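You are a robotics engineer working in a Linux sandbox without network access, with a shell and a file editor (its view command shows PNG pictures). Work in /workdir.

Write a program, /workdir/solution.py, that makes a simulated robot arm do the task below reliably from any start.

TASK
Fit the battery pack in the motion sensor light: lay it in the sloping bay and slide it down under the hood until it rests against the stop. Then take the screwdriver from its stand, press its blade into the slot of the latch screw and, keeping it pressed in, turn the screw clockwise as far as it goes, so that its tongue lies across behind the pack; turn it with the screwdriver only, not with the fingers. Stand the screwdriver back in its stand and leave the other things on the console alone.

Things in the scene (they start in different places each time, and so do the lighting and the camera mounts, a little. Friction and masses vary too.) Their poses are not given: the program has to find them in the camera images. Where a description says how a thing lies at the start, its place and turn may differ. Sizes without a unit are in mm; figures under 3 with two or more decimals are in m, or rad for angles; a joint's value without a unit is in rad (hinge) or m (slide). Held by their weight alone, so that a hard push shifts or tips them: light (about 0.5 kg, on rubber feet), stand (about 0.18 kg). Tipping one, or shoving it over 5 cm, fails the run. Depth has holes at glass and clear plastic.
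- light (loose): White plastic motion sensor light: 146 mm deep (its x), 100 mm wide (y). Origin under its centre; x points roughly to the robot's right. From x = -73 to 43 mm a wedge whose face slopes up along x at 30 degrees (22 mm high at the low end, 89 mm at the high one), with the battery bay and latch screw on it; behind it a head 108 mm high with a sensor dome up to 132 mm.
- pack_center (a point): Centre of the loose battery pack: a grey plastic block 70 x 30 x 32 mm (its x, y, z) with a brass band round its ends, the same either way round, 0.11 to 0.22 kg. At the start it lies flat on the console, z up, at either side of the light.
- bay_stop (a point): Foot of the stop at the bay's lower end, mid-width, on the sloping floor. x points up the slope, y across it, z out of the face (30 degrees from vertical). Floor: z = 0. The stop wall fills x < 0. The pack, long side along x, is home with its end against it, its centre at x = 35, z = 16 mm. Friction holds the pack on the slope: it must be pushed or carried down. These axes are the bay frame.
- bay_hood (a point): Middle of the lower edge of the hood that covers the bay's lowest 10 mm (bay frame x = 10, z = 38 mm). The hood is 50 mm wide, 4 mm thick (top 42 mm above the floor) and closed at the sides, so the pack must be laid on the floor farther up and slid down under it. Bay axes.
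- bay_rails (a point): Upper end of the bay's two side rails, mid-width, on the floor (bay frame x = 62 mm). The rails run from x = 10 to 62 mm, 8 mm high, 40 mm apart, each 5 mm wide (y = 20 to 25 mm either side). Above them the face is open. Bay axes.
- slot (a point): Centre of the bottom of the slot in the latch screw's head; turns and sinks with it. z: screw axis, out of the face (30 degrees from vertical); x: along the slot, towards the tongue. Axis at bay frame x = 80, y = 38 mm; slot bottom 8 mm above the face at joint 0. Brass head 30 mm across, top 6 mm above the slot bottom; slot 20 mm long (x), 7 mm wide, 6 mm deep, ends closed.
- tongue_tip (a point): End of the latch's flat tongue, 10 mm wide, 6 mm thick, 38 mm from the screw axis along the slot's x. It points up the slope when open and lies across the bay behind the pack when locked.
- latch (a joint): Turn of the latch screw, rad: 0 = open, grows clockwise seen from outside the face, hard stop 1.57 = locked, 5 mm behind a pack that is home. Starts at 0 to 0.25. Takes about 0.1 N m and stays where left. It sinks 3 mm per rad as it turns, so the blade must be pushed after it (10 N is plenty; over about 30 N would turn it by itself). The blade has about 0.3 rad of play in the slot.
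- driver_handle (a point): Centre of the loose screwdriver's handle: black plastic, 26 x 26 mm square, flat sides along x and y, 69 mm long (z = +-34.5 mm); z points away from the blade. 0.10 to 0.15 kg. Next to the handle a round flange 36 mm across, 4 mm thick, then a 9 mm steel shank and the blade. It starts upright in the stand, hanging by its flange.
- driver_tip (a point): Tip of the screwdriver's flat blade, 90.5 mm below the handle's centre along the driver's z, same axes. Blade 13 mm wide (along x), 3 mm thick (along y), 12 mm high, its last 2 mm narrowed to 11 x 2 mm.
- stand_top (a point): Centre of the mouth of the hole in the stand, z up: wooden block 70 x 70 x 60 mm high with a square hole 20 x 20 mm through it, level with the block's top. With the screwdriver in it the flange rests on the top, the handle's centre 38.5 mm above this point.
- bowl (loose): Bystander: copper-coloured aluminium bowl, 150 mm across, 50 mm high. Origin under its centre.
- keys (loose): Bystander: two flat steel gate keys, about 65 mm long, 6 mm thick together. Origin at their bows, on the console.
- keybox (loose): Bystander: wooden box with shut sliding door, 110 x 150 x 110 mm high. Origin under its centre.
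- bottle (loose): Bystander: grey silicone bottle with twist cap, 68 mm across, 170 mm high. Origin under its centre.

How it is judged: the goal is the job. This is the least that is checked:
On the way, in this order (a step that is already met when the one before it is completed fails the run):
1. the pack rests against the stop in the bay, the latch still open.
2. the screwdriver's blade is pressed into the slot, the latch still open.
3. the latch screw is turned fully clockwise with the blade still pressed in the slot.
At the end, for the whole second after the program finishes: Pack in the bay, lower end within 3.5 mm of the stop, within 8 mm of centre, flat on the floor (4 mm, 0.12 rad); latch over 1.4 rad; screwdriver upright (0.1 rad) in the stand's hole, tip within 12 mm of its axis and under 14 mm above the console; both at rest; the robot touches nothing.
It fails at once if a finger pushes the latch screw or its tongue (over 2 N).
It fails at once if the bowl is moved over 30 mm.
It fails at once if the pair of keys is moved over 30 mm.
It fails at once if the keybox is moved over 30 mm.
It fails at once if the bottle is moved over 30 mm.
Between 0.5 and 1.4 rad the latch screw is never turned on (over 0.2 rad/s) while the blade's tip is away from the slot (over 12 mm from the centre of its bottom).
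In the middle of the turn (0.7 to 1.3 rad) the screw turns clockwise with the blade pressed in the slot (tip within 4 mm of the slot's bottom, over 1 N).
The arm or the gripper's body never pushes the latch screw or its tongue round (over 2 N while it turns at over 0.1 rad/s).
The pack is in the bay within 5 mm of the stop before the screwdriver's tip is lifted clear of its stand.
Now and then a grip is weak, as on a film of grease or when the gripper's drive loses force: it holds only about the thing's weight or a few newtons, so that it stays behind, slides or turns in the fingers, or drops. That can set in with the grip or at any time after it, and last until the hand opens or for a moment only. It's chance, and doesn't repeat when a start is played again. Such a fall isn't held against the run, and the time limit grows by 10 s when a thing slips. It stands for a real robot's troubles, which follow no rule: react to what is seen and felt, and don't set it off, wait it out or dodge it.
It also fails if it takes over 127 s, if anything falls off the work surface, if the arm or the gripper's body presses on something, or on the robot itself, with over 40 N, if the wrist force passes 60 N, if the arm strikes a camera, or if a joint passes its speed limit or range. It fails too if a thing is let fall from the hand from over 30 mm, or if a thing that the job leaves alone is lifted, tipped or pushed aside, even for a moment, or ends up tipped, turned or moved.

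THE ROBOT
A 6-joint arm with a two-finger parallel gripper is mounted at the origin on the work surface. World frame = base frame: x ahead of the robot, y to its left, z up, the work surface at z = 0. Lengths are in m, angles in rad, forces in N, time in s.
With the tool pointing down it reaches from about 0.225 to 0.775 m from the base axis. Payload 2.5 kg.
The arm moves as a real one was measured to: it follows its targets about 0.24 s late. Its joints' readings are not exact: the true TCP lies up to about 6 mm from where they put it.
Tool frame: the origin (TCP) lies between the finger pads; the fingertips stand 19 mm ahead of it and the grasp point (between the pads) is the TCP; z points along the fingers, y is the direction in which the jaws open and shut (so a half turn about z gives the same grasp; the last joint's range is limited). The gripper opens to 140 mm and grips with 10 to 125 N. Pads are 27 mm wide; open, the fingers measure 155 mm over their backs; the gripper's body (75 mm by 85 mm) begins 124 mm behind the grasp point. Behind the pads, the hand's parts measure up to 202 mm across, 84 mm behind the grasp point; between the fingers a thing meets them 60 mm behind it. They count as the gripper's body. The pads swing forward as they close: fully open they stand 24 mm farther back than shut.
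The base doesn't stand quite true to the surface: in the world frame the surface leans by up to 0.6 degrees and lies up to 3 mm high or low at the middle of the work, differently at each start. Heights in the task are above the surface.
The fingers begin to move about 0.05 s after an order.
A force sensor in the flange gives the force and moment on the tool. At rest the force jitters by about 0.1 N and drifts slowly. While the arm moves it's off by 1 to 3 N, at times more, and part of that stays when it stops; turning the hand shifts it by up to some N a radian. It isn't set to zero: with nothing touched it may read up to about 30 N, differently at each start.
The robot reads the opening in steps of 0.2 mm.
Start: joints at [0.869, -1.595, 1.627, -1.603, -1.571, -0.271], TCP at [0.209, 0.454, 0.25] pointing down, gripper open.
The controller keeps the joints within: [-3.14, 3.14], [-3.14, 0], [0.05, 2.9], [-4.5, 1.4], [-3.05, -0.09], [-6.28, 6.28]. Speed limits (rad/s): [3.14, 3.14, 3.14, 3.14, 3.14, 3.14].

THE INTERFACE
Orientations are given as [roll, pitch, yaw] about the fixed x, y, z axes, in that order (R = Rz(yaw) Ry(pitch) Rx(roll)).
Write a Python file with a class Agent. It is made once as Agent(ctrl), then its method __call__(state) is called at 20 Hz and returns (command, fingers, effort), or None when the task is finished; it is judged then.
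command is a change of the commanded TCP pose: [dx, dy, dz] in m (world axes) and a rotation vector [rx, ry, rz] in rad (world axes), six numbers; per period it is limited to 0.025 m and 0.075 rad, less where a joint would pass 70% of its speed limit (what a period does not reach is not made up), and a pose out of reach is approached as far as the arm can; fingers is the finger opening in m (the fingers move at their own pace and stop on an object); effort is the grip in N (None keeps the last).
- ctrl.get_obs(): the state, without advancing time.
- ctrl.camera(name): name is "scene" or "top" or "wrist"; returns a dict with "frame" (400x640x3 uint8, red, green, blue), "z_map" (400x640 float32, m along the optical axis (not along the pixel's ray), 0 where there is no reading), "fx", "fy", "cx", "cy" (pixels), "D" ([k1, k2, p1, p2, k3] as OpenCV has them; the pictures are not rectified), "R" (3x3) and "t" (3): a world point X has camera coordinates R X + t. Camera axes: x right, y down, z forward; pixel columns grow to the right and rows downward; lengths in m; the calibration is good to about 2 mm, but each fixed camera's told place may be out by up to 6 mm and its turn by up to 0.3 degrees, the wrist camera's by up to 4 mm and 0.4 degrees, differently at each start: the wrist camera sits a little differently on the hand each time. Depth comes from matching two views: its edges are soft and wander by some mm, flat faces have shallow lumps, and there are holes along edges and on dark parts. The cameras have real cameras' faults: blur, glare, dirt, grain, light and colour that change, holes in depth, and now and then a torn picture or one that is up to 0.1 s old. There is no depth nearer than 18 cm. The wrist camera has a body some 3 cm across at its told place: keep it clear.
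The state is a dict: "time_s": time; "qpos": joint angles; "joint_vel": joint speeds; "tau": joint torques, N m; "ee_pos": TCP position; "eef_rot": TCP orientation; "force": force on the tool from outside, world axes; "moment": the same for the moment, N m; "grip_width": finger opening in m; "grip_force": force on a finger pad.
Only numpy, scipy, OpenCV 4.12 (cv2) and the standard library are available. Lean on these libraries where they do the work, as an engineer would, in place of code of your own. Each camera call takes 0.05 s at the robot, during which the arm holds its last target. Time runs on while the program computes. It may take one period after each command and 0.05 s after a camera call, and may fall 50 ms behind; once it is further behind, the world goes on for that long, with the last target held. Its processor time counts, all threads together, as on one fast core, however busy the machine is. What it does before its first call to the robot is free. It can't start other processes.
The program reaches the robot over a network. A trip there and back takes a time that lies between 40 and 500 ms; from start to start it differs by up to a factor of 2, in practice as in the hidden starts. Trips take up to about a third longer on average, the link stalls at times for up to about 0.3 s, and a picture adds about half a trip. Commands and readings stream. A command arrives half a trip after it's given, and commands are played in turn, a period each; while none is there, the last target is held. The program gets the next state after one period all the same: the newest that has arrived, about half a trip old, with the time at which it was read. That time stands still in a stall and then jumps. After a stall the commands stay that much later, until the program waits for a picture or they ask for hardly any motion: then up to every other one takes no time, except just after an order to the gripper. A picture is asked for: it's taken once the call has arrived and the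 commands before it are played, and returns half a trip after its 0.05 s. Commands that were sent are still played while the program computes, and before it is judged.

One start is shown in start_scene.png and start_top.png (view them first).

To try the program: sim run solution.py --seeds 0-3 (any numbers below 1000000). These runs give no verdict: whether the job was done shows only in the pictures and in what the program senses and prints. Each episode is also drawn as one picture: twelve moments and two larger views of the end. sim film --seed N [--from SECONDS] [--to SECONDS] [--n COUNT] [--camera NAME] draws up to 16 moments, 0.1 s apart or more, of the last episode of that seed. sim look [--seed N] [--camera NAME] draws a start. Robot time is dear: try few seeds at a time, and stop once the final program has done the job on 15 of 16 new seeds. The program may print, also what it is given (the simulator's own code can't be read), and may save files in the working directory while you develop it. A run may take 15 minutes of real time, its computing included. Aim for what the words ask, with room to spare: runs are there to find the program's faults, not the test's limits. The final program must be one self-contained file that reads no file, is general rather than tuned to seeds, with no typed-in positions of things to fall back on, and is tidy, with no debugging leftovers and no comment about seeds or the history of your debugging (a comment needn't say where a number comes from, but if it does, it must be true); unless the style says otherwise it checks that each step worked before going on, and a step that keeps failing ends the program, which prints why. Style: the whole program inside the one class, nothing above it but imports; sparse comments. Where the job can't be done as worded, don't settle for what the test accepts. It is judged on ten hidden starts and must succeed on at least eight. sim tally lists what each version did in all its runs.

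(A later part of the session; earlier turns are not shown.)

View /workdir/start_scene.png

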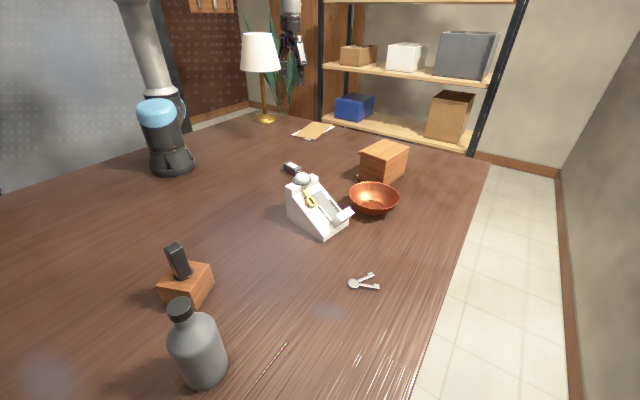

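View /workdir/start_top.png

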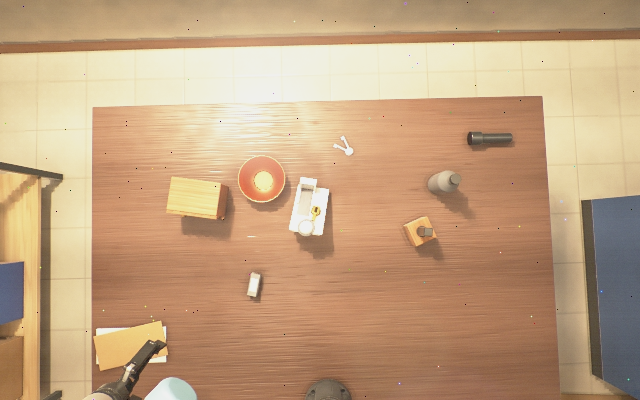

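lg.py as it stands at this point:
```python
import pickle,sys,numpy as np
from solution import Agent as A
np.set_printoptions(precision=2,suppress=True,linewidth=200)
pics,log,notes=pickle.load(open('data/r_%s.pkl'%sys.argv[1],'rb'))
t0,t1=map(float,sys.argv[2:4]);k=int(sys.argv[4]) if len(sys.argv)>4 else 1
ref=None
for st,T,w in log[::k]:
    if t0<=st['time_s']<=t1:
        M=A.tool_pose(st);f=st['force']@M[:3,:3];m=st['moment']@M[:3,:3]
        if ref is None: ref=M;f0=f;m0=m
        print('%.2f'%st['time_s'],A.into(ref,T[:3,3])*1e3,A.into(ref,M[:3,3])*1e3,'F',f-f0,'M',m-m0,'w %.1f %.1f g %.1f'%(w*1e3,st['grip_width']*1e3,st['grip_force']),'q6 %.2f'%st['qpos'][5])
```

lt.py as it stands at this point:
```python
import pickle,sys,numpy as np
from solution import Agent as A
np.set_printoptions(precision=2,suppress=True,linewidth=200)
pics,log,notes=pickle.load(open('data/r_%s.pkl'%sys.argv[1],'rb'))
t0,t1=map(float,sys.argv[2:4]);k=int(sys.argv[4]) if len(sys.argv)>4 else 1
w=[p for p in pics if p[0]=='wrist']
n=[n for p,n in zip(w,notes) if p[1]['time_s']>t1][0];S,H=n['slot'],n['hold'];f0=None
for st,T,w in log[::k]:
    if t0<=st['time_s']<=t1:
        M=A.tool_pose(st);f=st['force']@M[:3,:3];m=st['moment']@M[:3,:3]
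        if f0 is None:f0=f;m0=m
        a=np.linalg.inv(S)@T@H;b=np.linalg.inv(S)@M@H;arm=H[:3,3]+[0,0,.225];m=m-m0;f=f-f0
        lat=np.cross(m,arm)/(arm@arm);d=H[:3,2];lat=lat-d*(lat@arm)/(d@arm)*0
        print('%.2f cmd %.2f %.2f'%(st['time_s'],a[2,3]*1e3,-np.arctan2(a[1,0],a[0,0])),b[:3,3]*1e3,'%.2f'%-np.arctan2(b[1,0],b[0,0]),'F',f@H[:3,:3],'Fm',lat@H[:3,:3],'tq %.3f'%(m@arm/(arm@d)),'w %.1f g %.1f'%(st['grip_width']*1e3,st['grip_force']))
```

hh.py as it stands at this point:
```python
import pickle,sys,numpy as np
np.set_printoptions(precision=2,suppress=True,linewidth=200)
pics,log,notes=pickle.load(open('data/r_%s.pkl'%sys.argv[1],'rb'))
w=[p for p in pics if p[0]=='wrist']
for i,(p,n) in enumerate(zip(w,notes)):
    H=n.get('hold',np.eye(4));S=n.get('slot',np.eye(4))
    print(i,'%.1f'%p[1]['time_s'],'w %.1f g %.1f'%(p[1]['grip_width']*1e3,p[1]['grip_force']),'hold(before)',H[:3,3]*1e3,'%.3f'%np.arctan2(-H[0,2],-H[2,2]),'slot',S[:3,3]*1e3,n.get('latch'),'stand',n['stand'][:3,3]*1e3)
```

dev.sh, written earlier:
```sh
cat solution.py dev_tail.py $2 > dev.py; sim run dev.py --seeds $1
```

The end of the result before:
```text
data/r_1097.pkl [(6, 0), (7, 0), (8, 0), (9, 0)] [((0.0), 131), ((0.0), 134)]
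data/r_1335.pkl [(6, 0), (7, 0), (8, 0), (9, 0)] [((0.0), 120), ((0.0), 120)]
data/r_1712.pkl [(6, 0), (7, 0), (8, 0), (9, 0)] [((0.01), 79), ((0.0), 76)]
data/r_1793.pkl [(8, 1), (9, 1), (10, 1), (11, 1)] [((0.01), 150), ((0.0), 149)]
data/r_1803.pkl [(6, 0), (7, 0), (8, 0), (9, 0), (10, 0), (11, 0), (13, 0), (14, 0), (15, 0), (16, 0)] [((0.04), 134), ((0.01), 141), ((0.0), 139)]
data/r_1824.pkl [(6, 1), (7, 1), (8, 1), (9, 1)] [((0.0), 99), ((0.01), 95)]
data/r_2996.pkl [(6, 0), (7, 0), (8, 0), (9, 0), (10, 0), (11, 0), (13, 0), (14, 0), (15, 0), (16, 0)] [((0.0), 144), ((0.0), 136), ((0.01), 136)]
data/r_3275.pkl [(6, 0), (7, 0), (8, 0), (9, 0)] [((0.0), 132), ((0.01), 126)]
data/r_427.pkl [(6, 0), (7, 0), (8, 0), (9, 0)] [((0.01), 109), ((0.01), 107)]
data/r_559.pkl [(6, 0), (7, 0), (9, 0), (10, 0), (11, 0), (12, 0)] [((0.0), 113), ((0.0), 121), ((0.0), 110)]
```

```bash
cd /workdir; cat > fault.py <<'E'

_Dev=Agent
PLAN=eval(open('/workdir/plan.txt').read())
class Agent(_Dev):
    left=0;plan=None
    def __call__(s,st):
        r=super().__call__(st)
        if r is None: return r
        if s.plan is None: s.plan=list(PLAN.get(int(abs(s.ctrl.pics[0][2]['t'][0])*1e5),[]))
        if s.plan and s.held_width:
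            o=s.target@s.hold; drv=norm(s.hold[:3,3])>.05; b=s.into(s.bay,o[:3,3]); k=s.plan[0]
            far=norm((o-(s.stand if drv else s.pack_place))[:2,3])
            go={'pstay':not drv,'pmid':not drv and far>.06,'phover':not drv and abs(b[0]-.051)<.002 and b[2]<.06 and abs(b[1])<.002,
                'pbay':not drv and abs(b[0]-.051)<.002 and b[2]<.018 and abs(b[1])<.002,'dstay':drv,'dmid':drv and far>.08,
                'dturn':drv and norm((o-s.slot)[:3,3])<.01 and b[2]<.0035,'dback':drv and s.latch>1.5 and norm((o-s.slot)[:2,3])>.12}[k]
            if go: s.say('FAULT '+k); s.plan.pop(0); s.left=7
        if s.left: s.left-=1; return r[0],.042,r[2]
        return r
E
echo "{1712:['pmid'],1824:['phover'],1097:['dmid'],1335:['dturn'],2996:['pstay','pbay','dstay'],1803:['dback']}" > plan.txt; sh dev.sh 3,4,5,7,9,10 fault.py
```

```text
seed 3: ran (76.63 s, 2.83 s of it while the program computed)
  peaks (forces smoothed over 0.04 s; joint_speed as a share of its limit): {'wrist_N': 19.72, 'joint_speed': 0.53}
  printed:
    [ 12.4 s] FAULT pmid
    [ 13.2 s] fit_pack: it fell from the fingers
    [ 35.2 s] pack is in, 0.3 mm from the stop
    [ 56.8 s] (np.float64(0.0015093315586349656), np.float64(0.0017662063164874497), np.float64(2.175216919345671), np.float64(1.8905453262779262), np.float64(0.07132273314602561))
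    [ 61.1 s] latch is locked, at 1.57 rad
    [ 74.5 s] screwdriver is back in its stand
    /workdir/data/r_1712.pkl
seed 4: ran (71.18 s, 2.57 s of it while the program computed)
  peaks (forces smoothed over 0.04 s; joint_speed as a share of its limit): {'wrist_N': 40.17, 'joint_speed': 0.54}
  printed:
    [ 19.1 s] FAULT phover
    [ 19.8 s] fit_pack: it fell from the fingers
    [ 21.0 s] fit_pack: the hand ran into something
    [ 52.1 s] (np.float64(0.002722412640547873), np.float64(0.005572633497750968), np.float64(2.10685960868012), np.float64(1.8228942326324578), np.float64(0.09107541019817067))
    [ 55.2 s] latch is locked, at 1.58 rad
    [ 69.0 s] screwdriver is back in its stand
    /workdir/data/r_1824.pkl
seed 5: ran (82.41 s, 3.01 s of it while the program computed)
  peaks (forces smoothed over 0.04 s; joint_speed as a share of its limit): {'wrist_N': 13.11, 'joint_speed': 0.54}
  printed:
    [ 23.8 s] pack is in, -0.1 mm from the stop
    [ 44.4 s] (np.float64(0.0018591276207415206), np.float64(0.0019399272113558943), np.float64(2.2137142646582344), np.float64(1.9305462333005765), np.float64(-0.09660290339162103))
    [ 48.8 s] latch is locked, at 1.58 rad
    [ 50.9 s] FAULT dback
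    [ 51.6 s] stow_driver: it fell from the fingers
    [ 80.3 s] screwdriver is back in its stand
    /workdir/data/r_1803.pkl
seed 7: ran (108.04 s, 3.53 s of it while the program computed)
  peaks (forces smoothed over 0.04 s; joint_speed as a share of its limit): {'wrist_N': 16.14, 'joint_speed': 0.54}
  printed:
    [ 25.4 s] pack is in, -0.1 mm from the stop
    [ 36.6 s] FAULT dmid
    [ 37.5 s] lock_latch: it fell from the fingers
    [ 86.6 s] (np.float64(0.0007791327507848725), np.float64(0.0014252107582548188), np.float64(2.1400365747308014), np.float64(1.8552874487821693), np.float64(0.028516699888511854))
    [ 91.2 s] latch is locked, at 1.58 rad
    [105.8 s] screwdriver is back in its stand
    /workdir/data/r_1097.pkl
seed 9: ran (97.59 s, 3.23 s of it while the program computed)
  peaks (forces smoothed over 0.04 s; joint_speed as a share of its limit): {'wrist_N': 24.88, 'joint_speed': 0.54}
  printed:
    [ 10.6 s] FAULT pstay
    [ 11.8 s] fit_pack: the pack slipped as it was lifted
    [ 29.0 s] FAULT pbay
    [ 33.0 s] pack is in, 0.1 mm from the stop
    [ 40.9 s] FAULT dstay
    [ 42.7 s] lock_latch: the screwdriver slipped as it was lifted
    [ 75.6 s] (np.float64(0.001653669602625789), np.float64(0.0021738522214442635), np.float64(2.1673771092824463), np.float64(1.8796239678540518), np.float64(0.09512435429782429))
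    [ 80.2 s] latch is locked, at 1.57 rad
    [ 95.3 s] screwdriver is back in its stand
    /workdir/data/r_2996.pkl
seed 10: ran (108.2 s, 3.82 s of it while the program computed)
  peaks (forces smoothed over 0.04 s; joint_speed as a share of its limit): {'wrist_N': 19.5, 'joint_speed': 0.52}
  printed:
    [ 26.1 s] pack is in, 0.3 mm from the stop
    [ 46.3 s] FAULT dturn
    [ 49.3 s] (np.float64(0.002026686808701994), np.float64(0.0028696856613450107), np.float64(2.165836493504439), np.float64(1.87753336571335), np.float64(-0.09240285771972279))
    [ 53.7 s] lock_latch: the latch only stands at 1.35 rad
    [ 86.8 s] (np.float64(0.0017554475178312686), np.float64(0.001967534882961055), np.float64(1.008850827803235), np.float64(0.7198388347180664), 0)
    [ 91.2 s] latch is locked, at 1.57 rad
    [105.8 s] screwdriver is back in its stand
    /workdir/data/r_1335.pkl
seed 3 drawn, picture: /workdir/pics/film_32_3.png
seed 4 drawn, picture: /workdir/pics/film_32_4.png
seed 5 drawn, picture: /workdir/pics/film_32_5.png
seed 7 drawn, picture: /workdir/pics/film_32_7.png
seed 9 drawn, picture: /workdir/pics/film_32_9.png
seed 10 drawn, picture: /workdir/pics/film_32_10.png
6 run
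```

```bash
cd /workdir; python3 lg.py 1824 18.8 22 2; python3 lt.py 1824 44.5 53 5; python3 hh.py 1824; python3 hh.py 1335; sim tally; sim film --seed 7 --from 37 --to 68 --n 16; ls -t pics | head -1
```

View /workdir/pics/film_32_3.png

```text
18.94 [0.63 0.   2.17] [0. 0. 0.] F [0. 0. 0.] M [0. 0. 0.] w 0.0 27.3 g 50.8 q6 3.18
19.07 [2.1  0.   7.58] [-0.  0.  0.] F [ 0.06  0.49 -0.03] M [-0.    0.01 -0.  ] w 0.0 27.3 g 50.8 q6 3.18
19.17 [ 4.21  0.   15.3 ] [-0.  0.  0.] F [0.14 0.25 0.24] M [0.   0.01 0.  ] w 0.0 27.3 g 50.8 q6 3.18
19.25 [ 6.31  0.   23.01] [ 0.   -0.    0.03] F [ 0.05  0.43 -0.05] M [0.   0.01 0.  ] w 0.0 27.3 g 50.8 q6 3.18
19.36 [ 8.32  0.   30.36] [ 0.19 -0.    0.82] F [ 0.28  0.53 -0.22] M [-0.01  0.   -0.  ] w 0.0 27.3 g 50.8 q6 3.18
19.45 [ 9.59  0.   35.03] [ 0.7  -0.    2.72] F [ 0.88  0.75 -1.28] M [-0.02  0.12 -0.  ] w 0.0 41.6 g 0.0 q6 3.18
19.55 [10.02  0.   36.61] [ 1.78 -0.    6.8 ] F [ 0.06  1.44 -1.12] M [-0.04  0.12 -0.01] w 0.0 42.0 g 0.0 q6 3.18
19.64 [10.02  0.   36.61] [ 3.21  0.   12.15] F [-0.28  1.16 -1.04] M [-0.03  0.12 -0.  ] w 0.0 42.0 g 0.0 q6 3.18
19.77 [10.02  0.   36.61] [ 5.5   0.   20.62] F [ 1.06  1.12 -1.08] M [-0.03  0.13 -0.01] w 0.0 32.0 g 0.0 q6 3.18
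19.83 [10.02  0.   36.61] [ 6.72  0.02 25.  ] F [ 0.43  0.35 -1.97] M [-0.02  0.13 -0.  ] w 45.0 15.5 g 0.0 q6 3.18
19.95 [10.02  0.   36.61] [ 8.2   0.02 30.69] F [  1.48   1.91 -21.24] M [-0.15  0.79 -0.01] w 45.0 0.0 g 10.3 q6 3.18
20.02 [10.02  0.   36.61] [ 8.33  0.01 30.98] F [  0.7   1.2 -30.4] M [-0.1   0.96 -0.  ] w 45.0 0.0 g 14.2 q6 3.18
20.15 [10.02  0.   36.61] [ 8.38  0.   31.22] F [ -3.66   1.62 -38.48] M [-0.22 -0.58  0.  ] w 45.0 5.5 g 18.5 q6 3.18
20.26 [10.02  0.   36.61] [ 8.06 -1.35 31.76] F [ -2.37 -10.03 -41.17] M [ 2.52 -0.18 -0.06] w 45.0 32.7 g 19.4 q6 3.18
20.34 [11.55 -0.01 30.81] [ 8.23 -0.91 31.77] F [ -2.77  -5.74 -39.43] M [ 1.27 -0.23 -0.  ] w 100.0 44.9 g 18.1 q6 3.18
20.45 [14.08 -0.02 21.18] [ 8.24 -0.97 31.81] F [ -2.81  -5.33 -40.5 ] M [ 1.29 -0.19 -0.02] w 100.0 45.1 g 18.5 q6 3.18
20.57 [16.11 -0.03 13.48] [ 8.25 -0.99 31.82] F [ -2.98  -5.57 -40.57] M [ 1.29 -0.19 -0.01] w 100.0 45.1 g 18.6 q6 3.18
20.66 [16.36 -0.03 12.53] [ 8.28 -1.11 31.88] F [ -2.79  -8.   -36.93] M [ 1.66 -0.3  -0.  ] w 100.0 49.0 g 17.0 q6 3.18
20.77 [13.12 -1.73 16.65] [ 9.89 -0.38 33.47] F [0.48 0.72 0.41] M [-0.04  0.19 -0.01] w 100.0 75.7 g 0.0 q6 3.18
20.86 [10.01 -0.43 32.85] [11.47 -0.07 31.44] F [-0.28  1.07 -0.5 ] M [-0.02  0.1  -0.  ] w 100.0 98.0 g 0.0 q6 3.18
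20.94 [ 9.89 -0.38 33.47] [12.77 -0.02 26.09] F [ 0.49 -0.16  0.11] M [-0.    0.14  0.  ] w 100.0 99.9 g 0.0 q6 3.18
21.06 [10.4  -0.38 31.54] [14.48 -0.06 18.98] F [ 0.94  0.41 -0.87] M [-0.01  0.19 -0.  ] w 100.0 99.9 g 0.0 q6 3.18
21.16 [12.45 -0.39 23.72] [14.55 -0.63 15.65] F [ 1.06  0.46 -2.17] M [-0.01  0.18 -0.01] w 100.0 99.9 g 0.0 q6 3.18
21.25 [14.53 -0.4  15.83] [13.28 -0.91 18.51] F [ 0.83  0.69 -2.31] M [-0.01  0.14 -0.  ] w 100.0 99.9 g 0.0 q6 3.18
21.36 [15.08 -0.4  13.73] [11.73 -0.66 25.59] F [1.   1.47 0.04] M [-0.03  0.14 -0.01] w 100.0 99.9 g 0.0 q6 3.18
21.46 [13.08 -2.56 11.84] [10.87 -0.53 29.41] F [ 0.11  1.29 -0.79] M [-0.04  0.12 -0.01] w 100.0 99.9 g 0.0 q6 3.18
21.56 [  5.09 -11.2    4.26] [11.09 -0.46 29.26] F [ 1.    1.04 -0.94] M [-0.03  0.13 -0.01] w 100.0 99.9 g 0.0 q6 3.18
21.66 [ -2.91 -19.84  -3.32] [12.08 -0.42 25.28] F [ 0.05  1.51 -0.9 ] M [-0.03  0.13 -0.  ] w 100.0 99.9 g 0.0 q6 3.18
21.73 [ -4.91 -22.    -5.21] [12.92 -0.41 21.76] F [ 0.18  0.14 -1.02] M [-0.    0.14  0.  ] w 100.0 99.9 g 0.0 q6 3.18
21.83 [ -4.91 -22.    -5.21] [13.89 -0.58 17.39] F [ 1.14  1.23 -0.17] M [-0.05  0.19 -0.01] w 100.0 99.9 g 0.0 q6 3.18
21.95 [ -4.91 -22.    -5.21] [12.29 -2.84 12.98] F [ 1.57  1.24 -0.46] M [-0.08  0.22 -0.  ] w 100.0 99.9 g 0.0 q6 3.17
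44.68 cmd -2.87 -1.57 [-0.05  0.02  0.23] -1.57 F [0. 0. 0.] Fm [0. 0. 0.] tq -0.000 w 25.5 g 38.1
44.94 cmd -4.19 -1.57 [-0.05  0.01 -1.25] -1.57 F [ 0.44 -0.69 -0.02] Fm [-0.21 -0.15  0.04] tq 0.002 w 25.5 g 38.2
45.20 cmd -1.60 -1.57 [-0.11 -0.07 -2.28] -1.57 F [ 1.46 -0.91  3.39] Fm [-0.99 -0.67  0.19] tq 0.016 w 25.6 g 39.1
45.44 cmd -2.72 -1.57 [-0.11 -0.07 -3.4 ] -1.57 F [ 1.28 -0.41  4.15] Fm [-1.02 -0.56  0.19] tq 0.007 w 25.6 g 39.6
45.68 cmd -2.72 -1.57 [-0.12 -0.02 -2.65] -1.57 F [ 1.01 -0.2  -0.44] Fm [ 0.03 -0.01 -0.01] tq 0.000 w 25.6 g 38.4
45.96 cmd -2.72 -1.57 [-0.06  0.01 -2.8 ] -1.57 F [ 1.06 -0.29 -0.49] Fm [ 0.06 -0.03 -0.01] tq 0.006 w 25.6 g 38.2
46.21 cmd -2.87 -1.57 [-0.05  0.01 -2.83] -1.57 F [ 0.85 -0.64 -0.51] Fm [ 0.11 -0.04 -0.02] tq 0.010 w 25.6 g 38.2
46.45 cmd -3.02 -1.57 [-0.05  0.01 -2.84] -1.57 F [ 0.93 -0.1  -0.88] Fm [ 0.11 -0.02 -0.02] tq 0.004 w 25.6 g 38.2
46.69 cmd -3.17 -1.57 [-0.05  0.02 -2.95] -1.57 F [ 0.87 -0.36 -0.85] Fm [ 0.11 -0.02 -0.02] tq 0.004 w 25.6 g 38.2
46.93 cmd -3.32 -1.57 [-0.05  0.01 -3.1 ] -1.57 F [ 1.03 -0.42 -0.54] Fm [ 0.08 -0.04 -0.02] tq 0.007 w 25.6 g 38.2
47.19 cmd -3.47 -1.57 [-0.06  0.01 -3.18] -1.57 F [ 1.21 -0.32  0.11] Fm [-0.01 -0.16  0.  ] tq 0.005 w 25.6 g 38.2
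47.45 cmd -3.62 -1.57 [-0.07  0.01 -3.24] -1.57 F [ 1.53 -0.22  1.03] Fm [-0.13 -0.33  0.02] tq 0.010 w 25.6 g 38.2
47.70 cmd -3.77 -1.57 [-0.08  0.01 -3.29] -1.57 F [ 1.56 -0.72  1.94] Fm [-0.26 -0.52  0.05] tq 0.005 w 25.6 g 38.2
47.96 cmd -3.92 -1.54 [-0.1  -0.01 -3.36] -1.57 F [ 1.31 -1.    3.16] Fm [-0.54 -0.63  0.1 ] tq 0.011 w 25.6 g 38.2
48.20 cmd -4.07 -1.36 [-0.11 -0.04 -3.43] -1.57 F [ 1.62 -0.69  3.23] Fm [-0.77 -0.72  0.14] tq 0.009 w 25.6 g 38.2
48.45 cmd -4.20 -1.19 [-0.23 -0.05 -3.63] -1.54 F [-0.4   1.04  4.27] Fm [-1.29 -0.34  0.24] tq -0.007 w 25.6 g 38.2
48.70 cmd -4.51 -1.01 [-0.28  0.04 -3.67] -1.40 F [ 0.81 -0.09  3.23] Fm [-1.7  -0.14  0.32] tq 0.009 w 25.6 g 38.2
48.94 cmd -4.98 -0.91 [-0.18  0.07 -3.9 ] -1.23 F [ 0.18 -0.61  3.1 ] Fm [-1.98 -0.64  0.37] tq 0.027 w 25.6 g 38.2
49.21 cmd -5.64 -0.73 [-0.17  0.04 -4.01] -1.06 F [ 1.13 -1.29  4.61] Fm [-2.6  -1.12  0.49] tq 0.120 w 25.6 g 38.2
49.45 cmd -6.26 -0.56 [-0.18  0.04 -4.46] -0.93 F [ 1.47 -1.4   5.76] Fm [-2.92 -1.66  0.55] tq 0.140 w 25.6 g 38.2
49.67 cmd -6.92 -0.38 [-0.14  0.05 -5.02] -0.79 F [ 0.76 -1.57  3.55] Fm [-3.14 -2.14  0.59] tq 0.159 w 25.6 g 38.2
49.94 cmd -7.56 -0.21 [-0.08  0.04 -5.7 ] -0.60 F [ 1.1  -1.65  4.48] Fm [-3.41 -2.71  0.64] tq 0.173 w 25.6 g 38.2
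50.21 cmd -8.20 -0.03 [-0.07  0.02 -6.36] -0.42 F [ 1.45 -2.22  5.54] Fm [-3.55 -3.43  0.67] tq 0.203 w 25.6 g 38.3
50.44 cmd -8.85 0.14 [-0.08  0.01 -6.89] -0.26 F [ 1.23 -2.58  4.84] Fm [-3.63 -4.    0.68] tq 0.222 w 25.6 g 38.3
50.71 cmd -9.25 0.28 [-0.09  0.01 -7.49] -0.07 F [ 2.55 -1.74  6.  ] Fm [-3.53 -4.44  0.66] tq 0.232 w 25.6 g 38.3
50.94 cmd -9.33 0.36 [-0.12  0.02 -8.01] 0.09 F [ 3.14 -2.2   6.58] Fm [-3.44 -4.69  0.65] tq 0.251 w 25.6 g 38.3
51.18 cmd -9.38 0.41 [-0.17  0.04 -8.44] 0.24 F [ 2.94 -3.24  6.93] Fm [-3.28 -4.81  0.62] tq 0.267 w 25.6 g 38.2
51.45 cmd -9.45 0.46 [-0.22  0.04 -8.62] 0.33 F [ 3.18 -2.61  6.04] Fm [-3.02 -5.29  0.57] tq 0.295 w 25.6 g 38.2
51.71 cmd -9.51 0.51 [-0.25  0.03 -8.64] 0.39 F [ 3.19 -1.97  6.71] Fm [-3.04 -5.55  0.57] tq 0.339 w 25.6 g 38.2
51.95 cmd -9.54 0.54 [-0.26  0.04 -8.66] 0.44 F [ 4.5  -3.66  7.97] Fm [-2.95 -5.85  0.55] tq 0.391 w 25.6 g 38.2
52.17 cmd -9.46 0.49 [-0.28  0.   -8.68] 0.49 F [ 3.76 -2.58  7.46] Fm [-2.91 -6.09  0.55] tq 0.427 w 25.6 g 38.2
52.45 cmd -9.14 0.30 [-0.29  0.03 -8.7 ] 0.53 F [ 4.03 -2.1   7.75] Fm [-2.91 -5.9   0.55] tq 0.439 w 25.6 g 38.2
52.70 cmd -9.04 0.24 [-0.25 -0.02 -8.72] 0.49 F [ 2.47 -1.99  7.61] Fm [-3.77 -5.89  0.71] tq 0.330 w 25.6 g 38.0
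52.92 cmd -0.04 0.24 [-0.08 -0.12 -8.67] 0.36 F [ 2.42 -3.29  4.76] Fm [-3.54 -6.3   0.67] tq 0.259 w 25.6 g 37.6
0 4.7 w 140.0 g 0.0 hold(before) [0. 0. 0.] -3.142 slot [0. 0. 0.] None stand [385.74 288.52  60.7 ]
1 9.7 w 70.0 g 0.0 hold(before) [0. 0. 0.] -3.142 slot [ 615.14 -113.33   81.43] 0.23305785690848801 stand [385.74 288.52  60.7 ]
2 14.2 w 27.3 g 50.8 hold(before) [ 1.8 -0.  18. ] 0.262 slot [ 615.14 -113.33   81.43] 0.23305785690848801 stand [385.74 288.52  60.7 ]
3 18.9 w 27.3 g 50.8 hold(before) [ 1.71 -0.   18.83] 0.261 slot [ 615.14 -113.33   81.43] 0.23305785690848801 stand [385.74 288.52  60.7 ]
4 23.0 w 99.9 g 0.0 hold(before) [ 1.49 -0.   18.8 ] 0.262 slot [ 615.14 -113.33   81.43] 0.23305785690848801 stand [385.74 288.52  60.7 ]
5 26.7 w 70.0 g 0.0 hold(before) [ 1.49 -0.   18.8 ] 0.262 slot [ 613.29 -117.04   81.25] 0.24710576736754225 stand [385.74 288.52  60.7 ]
6 36.4 w 25.5 g 38.2 hold(before) [23.2  -0.   78.52] 0.262 slot [ 613.29 -117.04   81.25] 0.24710576736754225 stand [389.45 291.55  66.4 ]
7 40.9 w 25.5 g 38.1 hold(before) [24.09 -0.   77.99] 0.265 slot [ 613.29 -117.04   81.25] 0.24710576736754225 stand [389.45 291.55  66.4 ]
8 55.6 w 25.5 g 37.2 hold(before) [24.11 -0.   78.04] 0.265 slot [ 613.29 -117.04   81.25] 0.24710576736754225 stand [389.45 291.55  66.4 ]
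9 60.1 w 25.5 g 37.2 hold(before) [24.11 -0.   78.04] 0.265 slot [ 611.14 -116.56   77.81] 1.5790270766513232 stand [389.45 291.55  66.4 ]
10 69.4 w 70.0 g 0.0 hold(before) [24.98 -0.   82.74] 0.287 slot [ 611.14 -116.56   77.81] 1.5790270766513232 stand [389.45 291.55  66.4 ]
0 4.6 w 140.0 g 0.0 hold(before) [0. 0. 0.] -3.142 slot [0. 0. 0.] None stand [473.5  211.06  61.24]
1 8.3 w 70.0 g 0.0 hold(before) [0. 0. 0.] -3.142 slot [577.81 -15.79  80.  ] 0.20074970091746774 stand [473.5  211.06  61.24]
2 13.2 w 27.3 g 51.4 hold(before) [ 1.8 -0.  18. ] 0.262 slot [577.81 -15.79  80.  ] 0.20074970091746774 stand [473.5  211.06  61.24]
3 16.7 w 27.3 g 51.4 hold(before) [ 1.7  -0.   18.38] 0.261 slot [577.81 -15.79  80.  ] 0.20074970091746774 stand [473.5  211.06  61.24]
4 26.6 w 99.9 g 0.0 hold(before) [ 1.59 -0.   18.37] 0.261 slot [577.81 -15.79  80.  ] 0.20074970091746774 stand [473.5  211.06  61.24]
5 30.0 w 70.0 g 0.0 hold(before) [ 1.59 -0.   18.37] 0.261 slot [578.36 -16.08  80.12] 0.19246663428665 stand [473.5  211.06  61.24]
6 35.9 w 25.5 g 48.7 hold(before) [23.2  -0.   78.52] 0.262 slot [578.36 -16.08  80.12] 0.19246663428665 stand [472.71 213.31  66.49]
7 39.6 w 25.5 g 48.7 hold(before) [23.47 -0.   78.17] 0.262 slot [578.36 -16.08  80.12] 0.19246663428665 stand [472.71 213.31  66.49]
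8 54.3 w 31.6 g 48.6 hold(before) [23.56 -0.   78.44] 0.263 slot [578.36 -16.08  80.12] 0.19246663428665 stand [472.71 213.31  66.49]
9 58.6 w 31.6 g 48.6 hold(before) [23.28 -0.   76.34] 0.341 slot [575.41 -16.21  77.01] 1.3501611652819336 stand [472.71 213.31  66.49]
10 69.0 w 70.0 g 0.0 hold(before) [23.32 -0.   76.18] 0.339 slot [575.41 -16.21  77.01] 1.3501611652819336 stand [472.71 213.31  66.49]
11 74.9 w 25.5 g 48.8 hold(before) [23.2  -0.   78.52] 0.262 slot [575.41 -16.21  77.01] 1.3501611652819336 stand [472.6  213.16  66.46]
12 79.1 w 25.5 g 48.7 hold(before) [22.66 -0.   78.63] 0.260 slot [575.41 -16.21  77.01] 1.3501611652819336 stand [472.6  213.16  66.46]
13 91.7 w 25.5 g 48.9 hold(before) [22.91 -0.   78.58] 0.263 slot [575.41 -16.21  77.01] 1.3501611652819336 stand [472.6  213.16  66.46]
14 95.9 w 25.5 g 48.9 hold(before) [22.91 -0.   78.58] 0.263 slot [575.12 -15.86  76.41] 1.5689246959098258 stand [472.6  213.16  66.46]
15 106.4 w 70.0 g 0.0 hold(before) [22.89 -0.   78.54] 0.262 slot [575.12 -15.86  76.41] 1.5689246959098258 stand [472.6  213.16  66.46]
version 1, probe.py: 6 runs, on seeds 0-5; peak wrist force 0 N, highest fall 0 mm, largest shift of a thing to be left alone 0 mm
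version 2, probe2.py: 4 runs, on seeds 0-3; peak wrist force 2 N, highest fall 0 mm, largest shift of a thing to be left alone 0 mm
version 3, dev.py: 2 runs, on seeds 1-2; peak wrist force 9 N, highest fall 0 mm, largest shift of a thing to be left alone 0 mm
version 4, dev.py: 2 runs, on seeds 1-2; peak wrist force 14 N, highest fall 0 mm, largest shift of a thing to be left alone 0 mm
version 5, dev.py: 2 runs, on seeds 1-2; peak wrist force 0 N, highest fall 0 mm, largest shift of a thing to be left alone 0 mm
version 6, dev.py: 2 runs, on seeds 1-2; peak wrist force 16 N, highest fall 0 mm, largest shift of a thing to be left alone 0 mm
version 7, dev.py: 8 runs, on seeds 3-10; peak wrist force 23 N, highest fall 0 mm, largest shift of a thing to be left alone 0 mm
version 8, dev.py: 6 runs, on seeds 3-5,7,9-10; peak wrist force 40 N, highest fall 118 mm, largest shift of a thing to be left alone 0 mm
The program as it stands hasn't run.
picture: /workdir/pics/part_0_7.png
part_0_7.png
```

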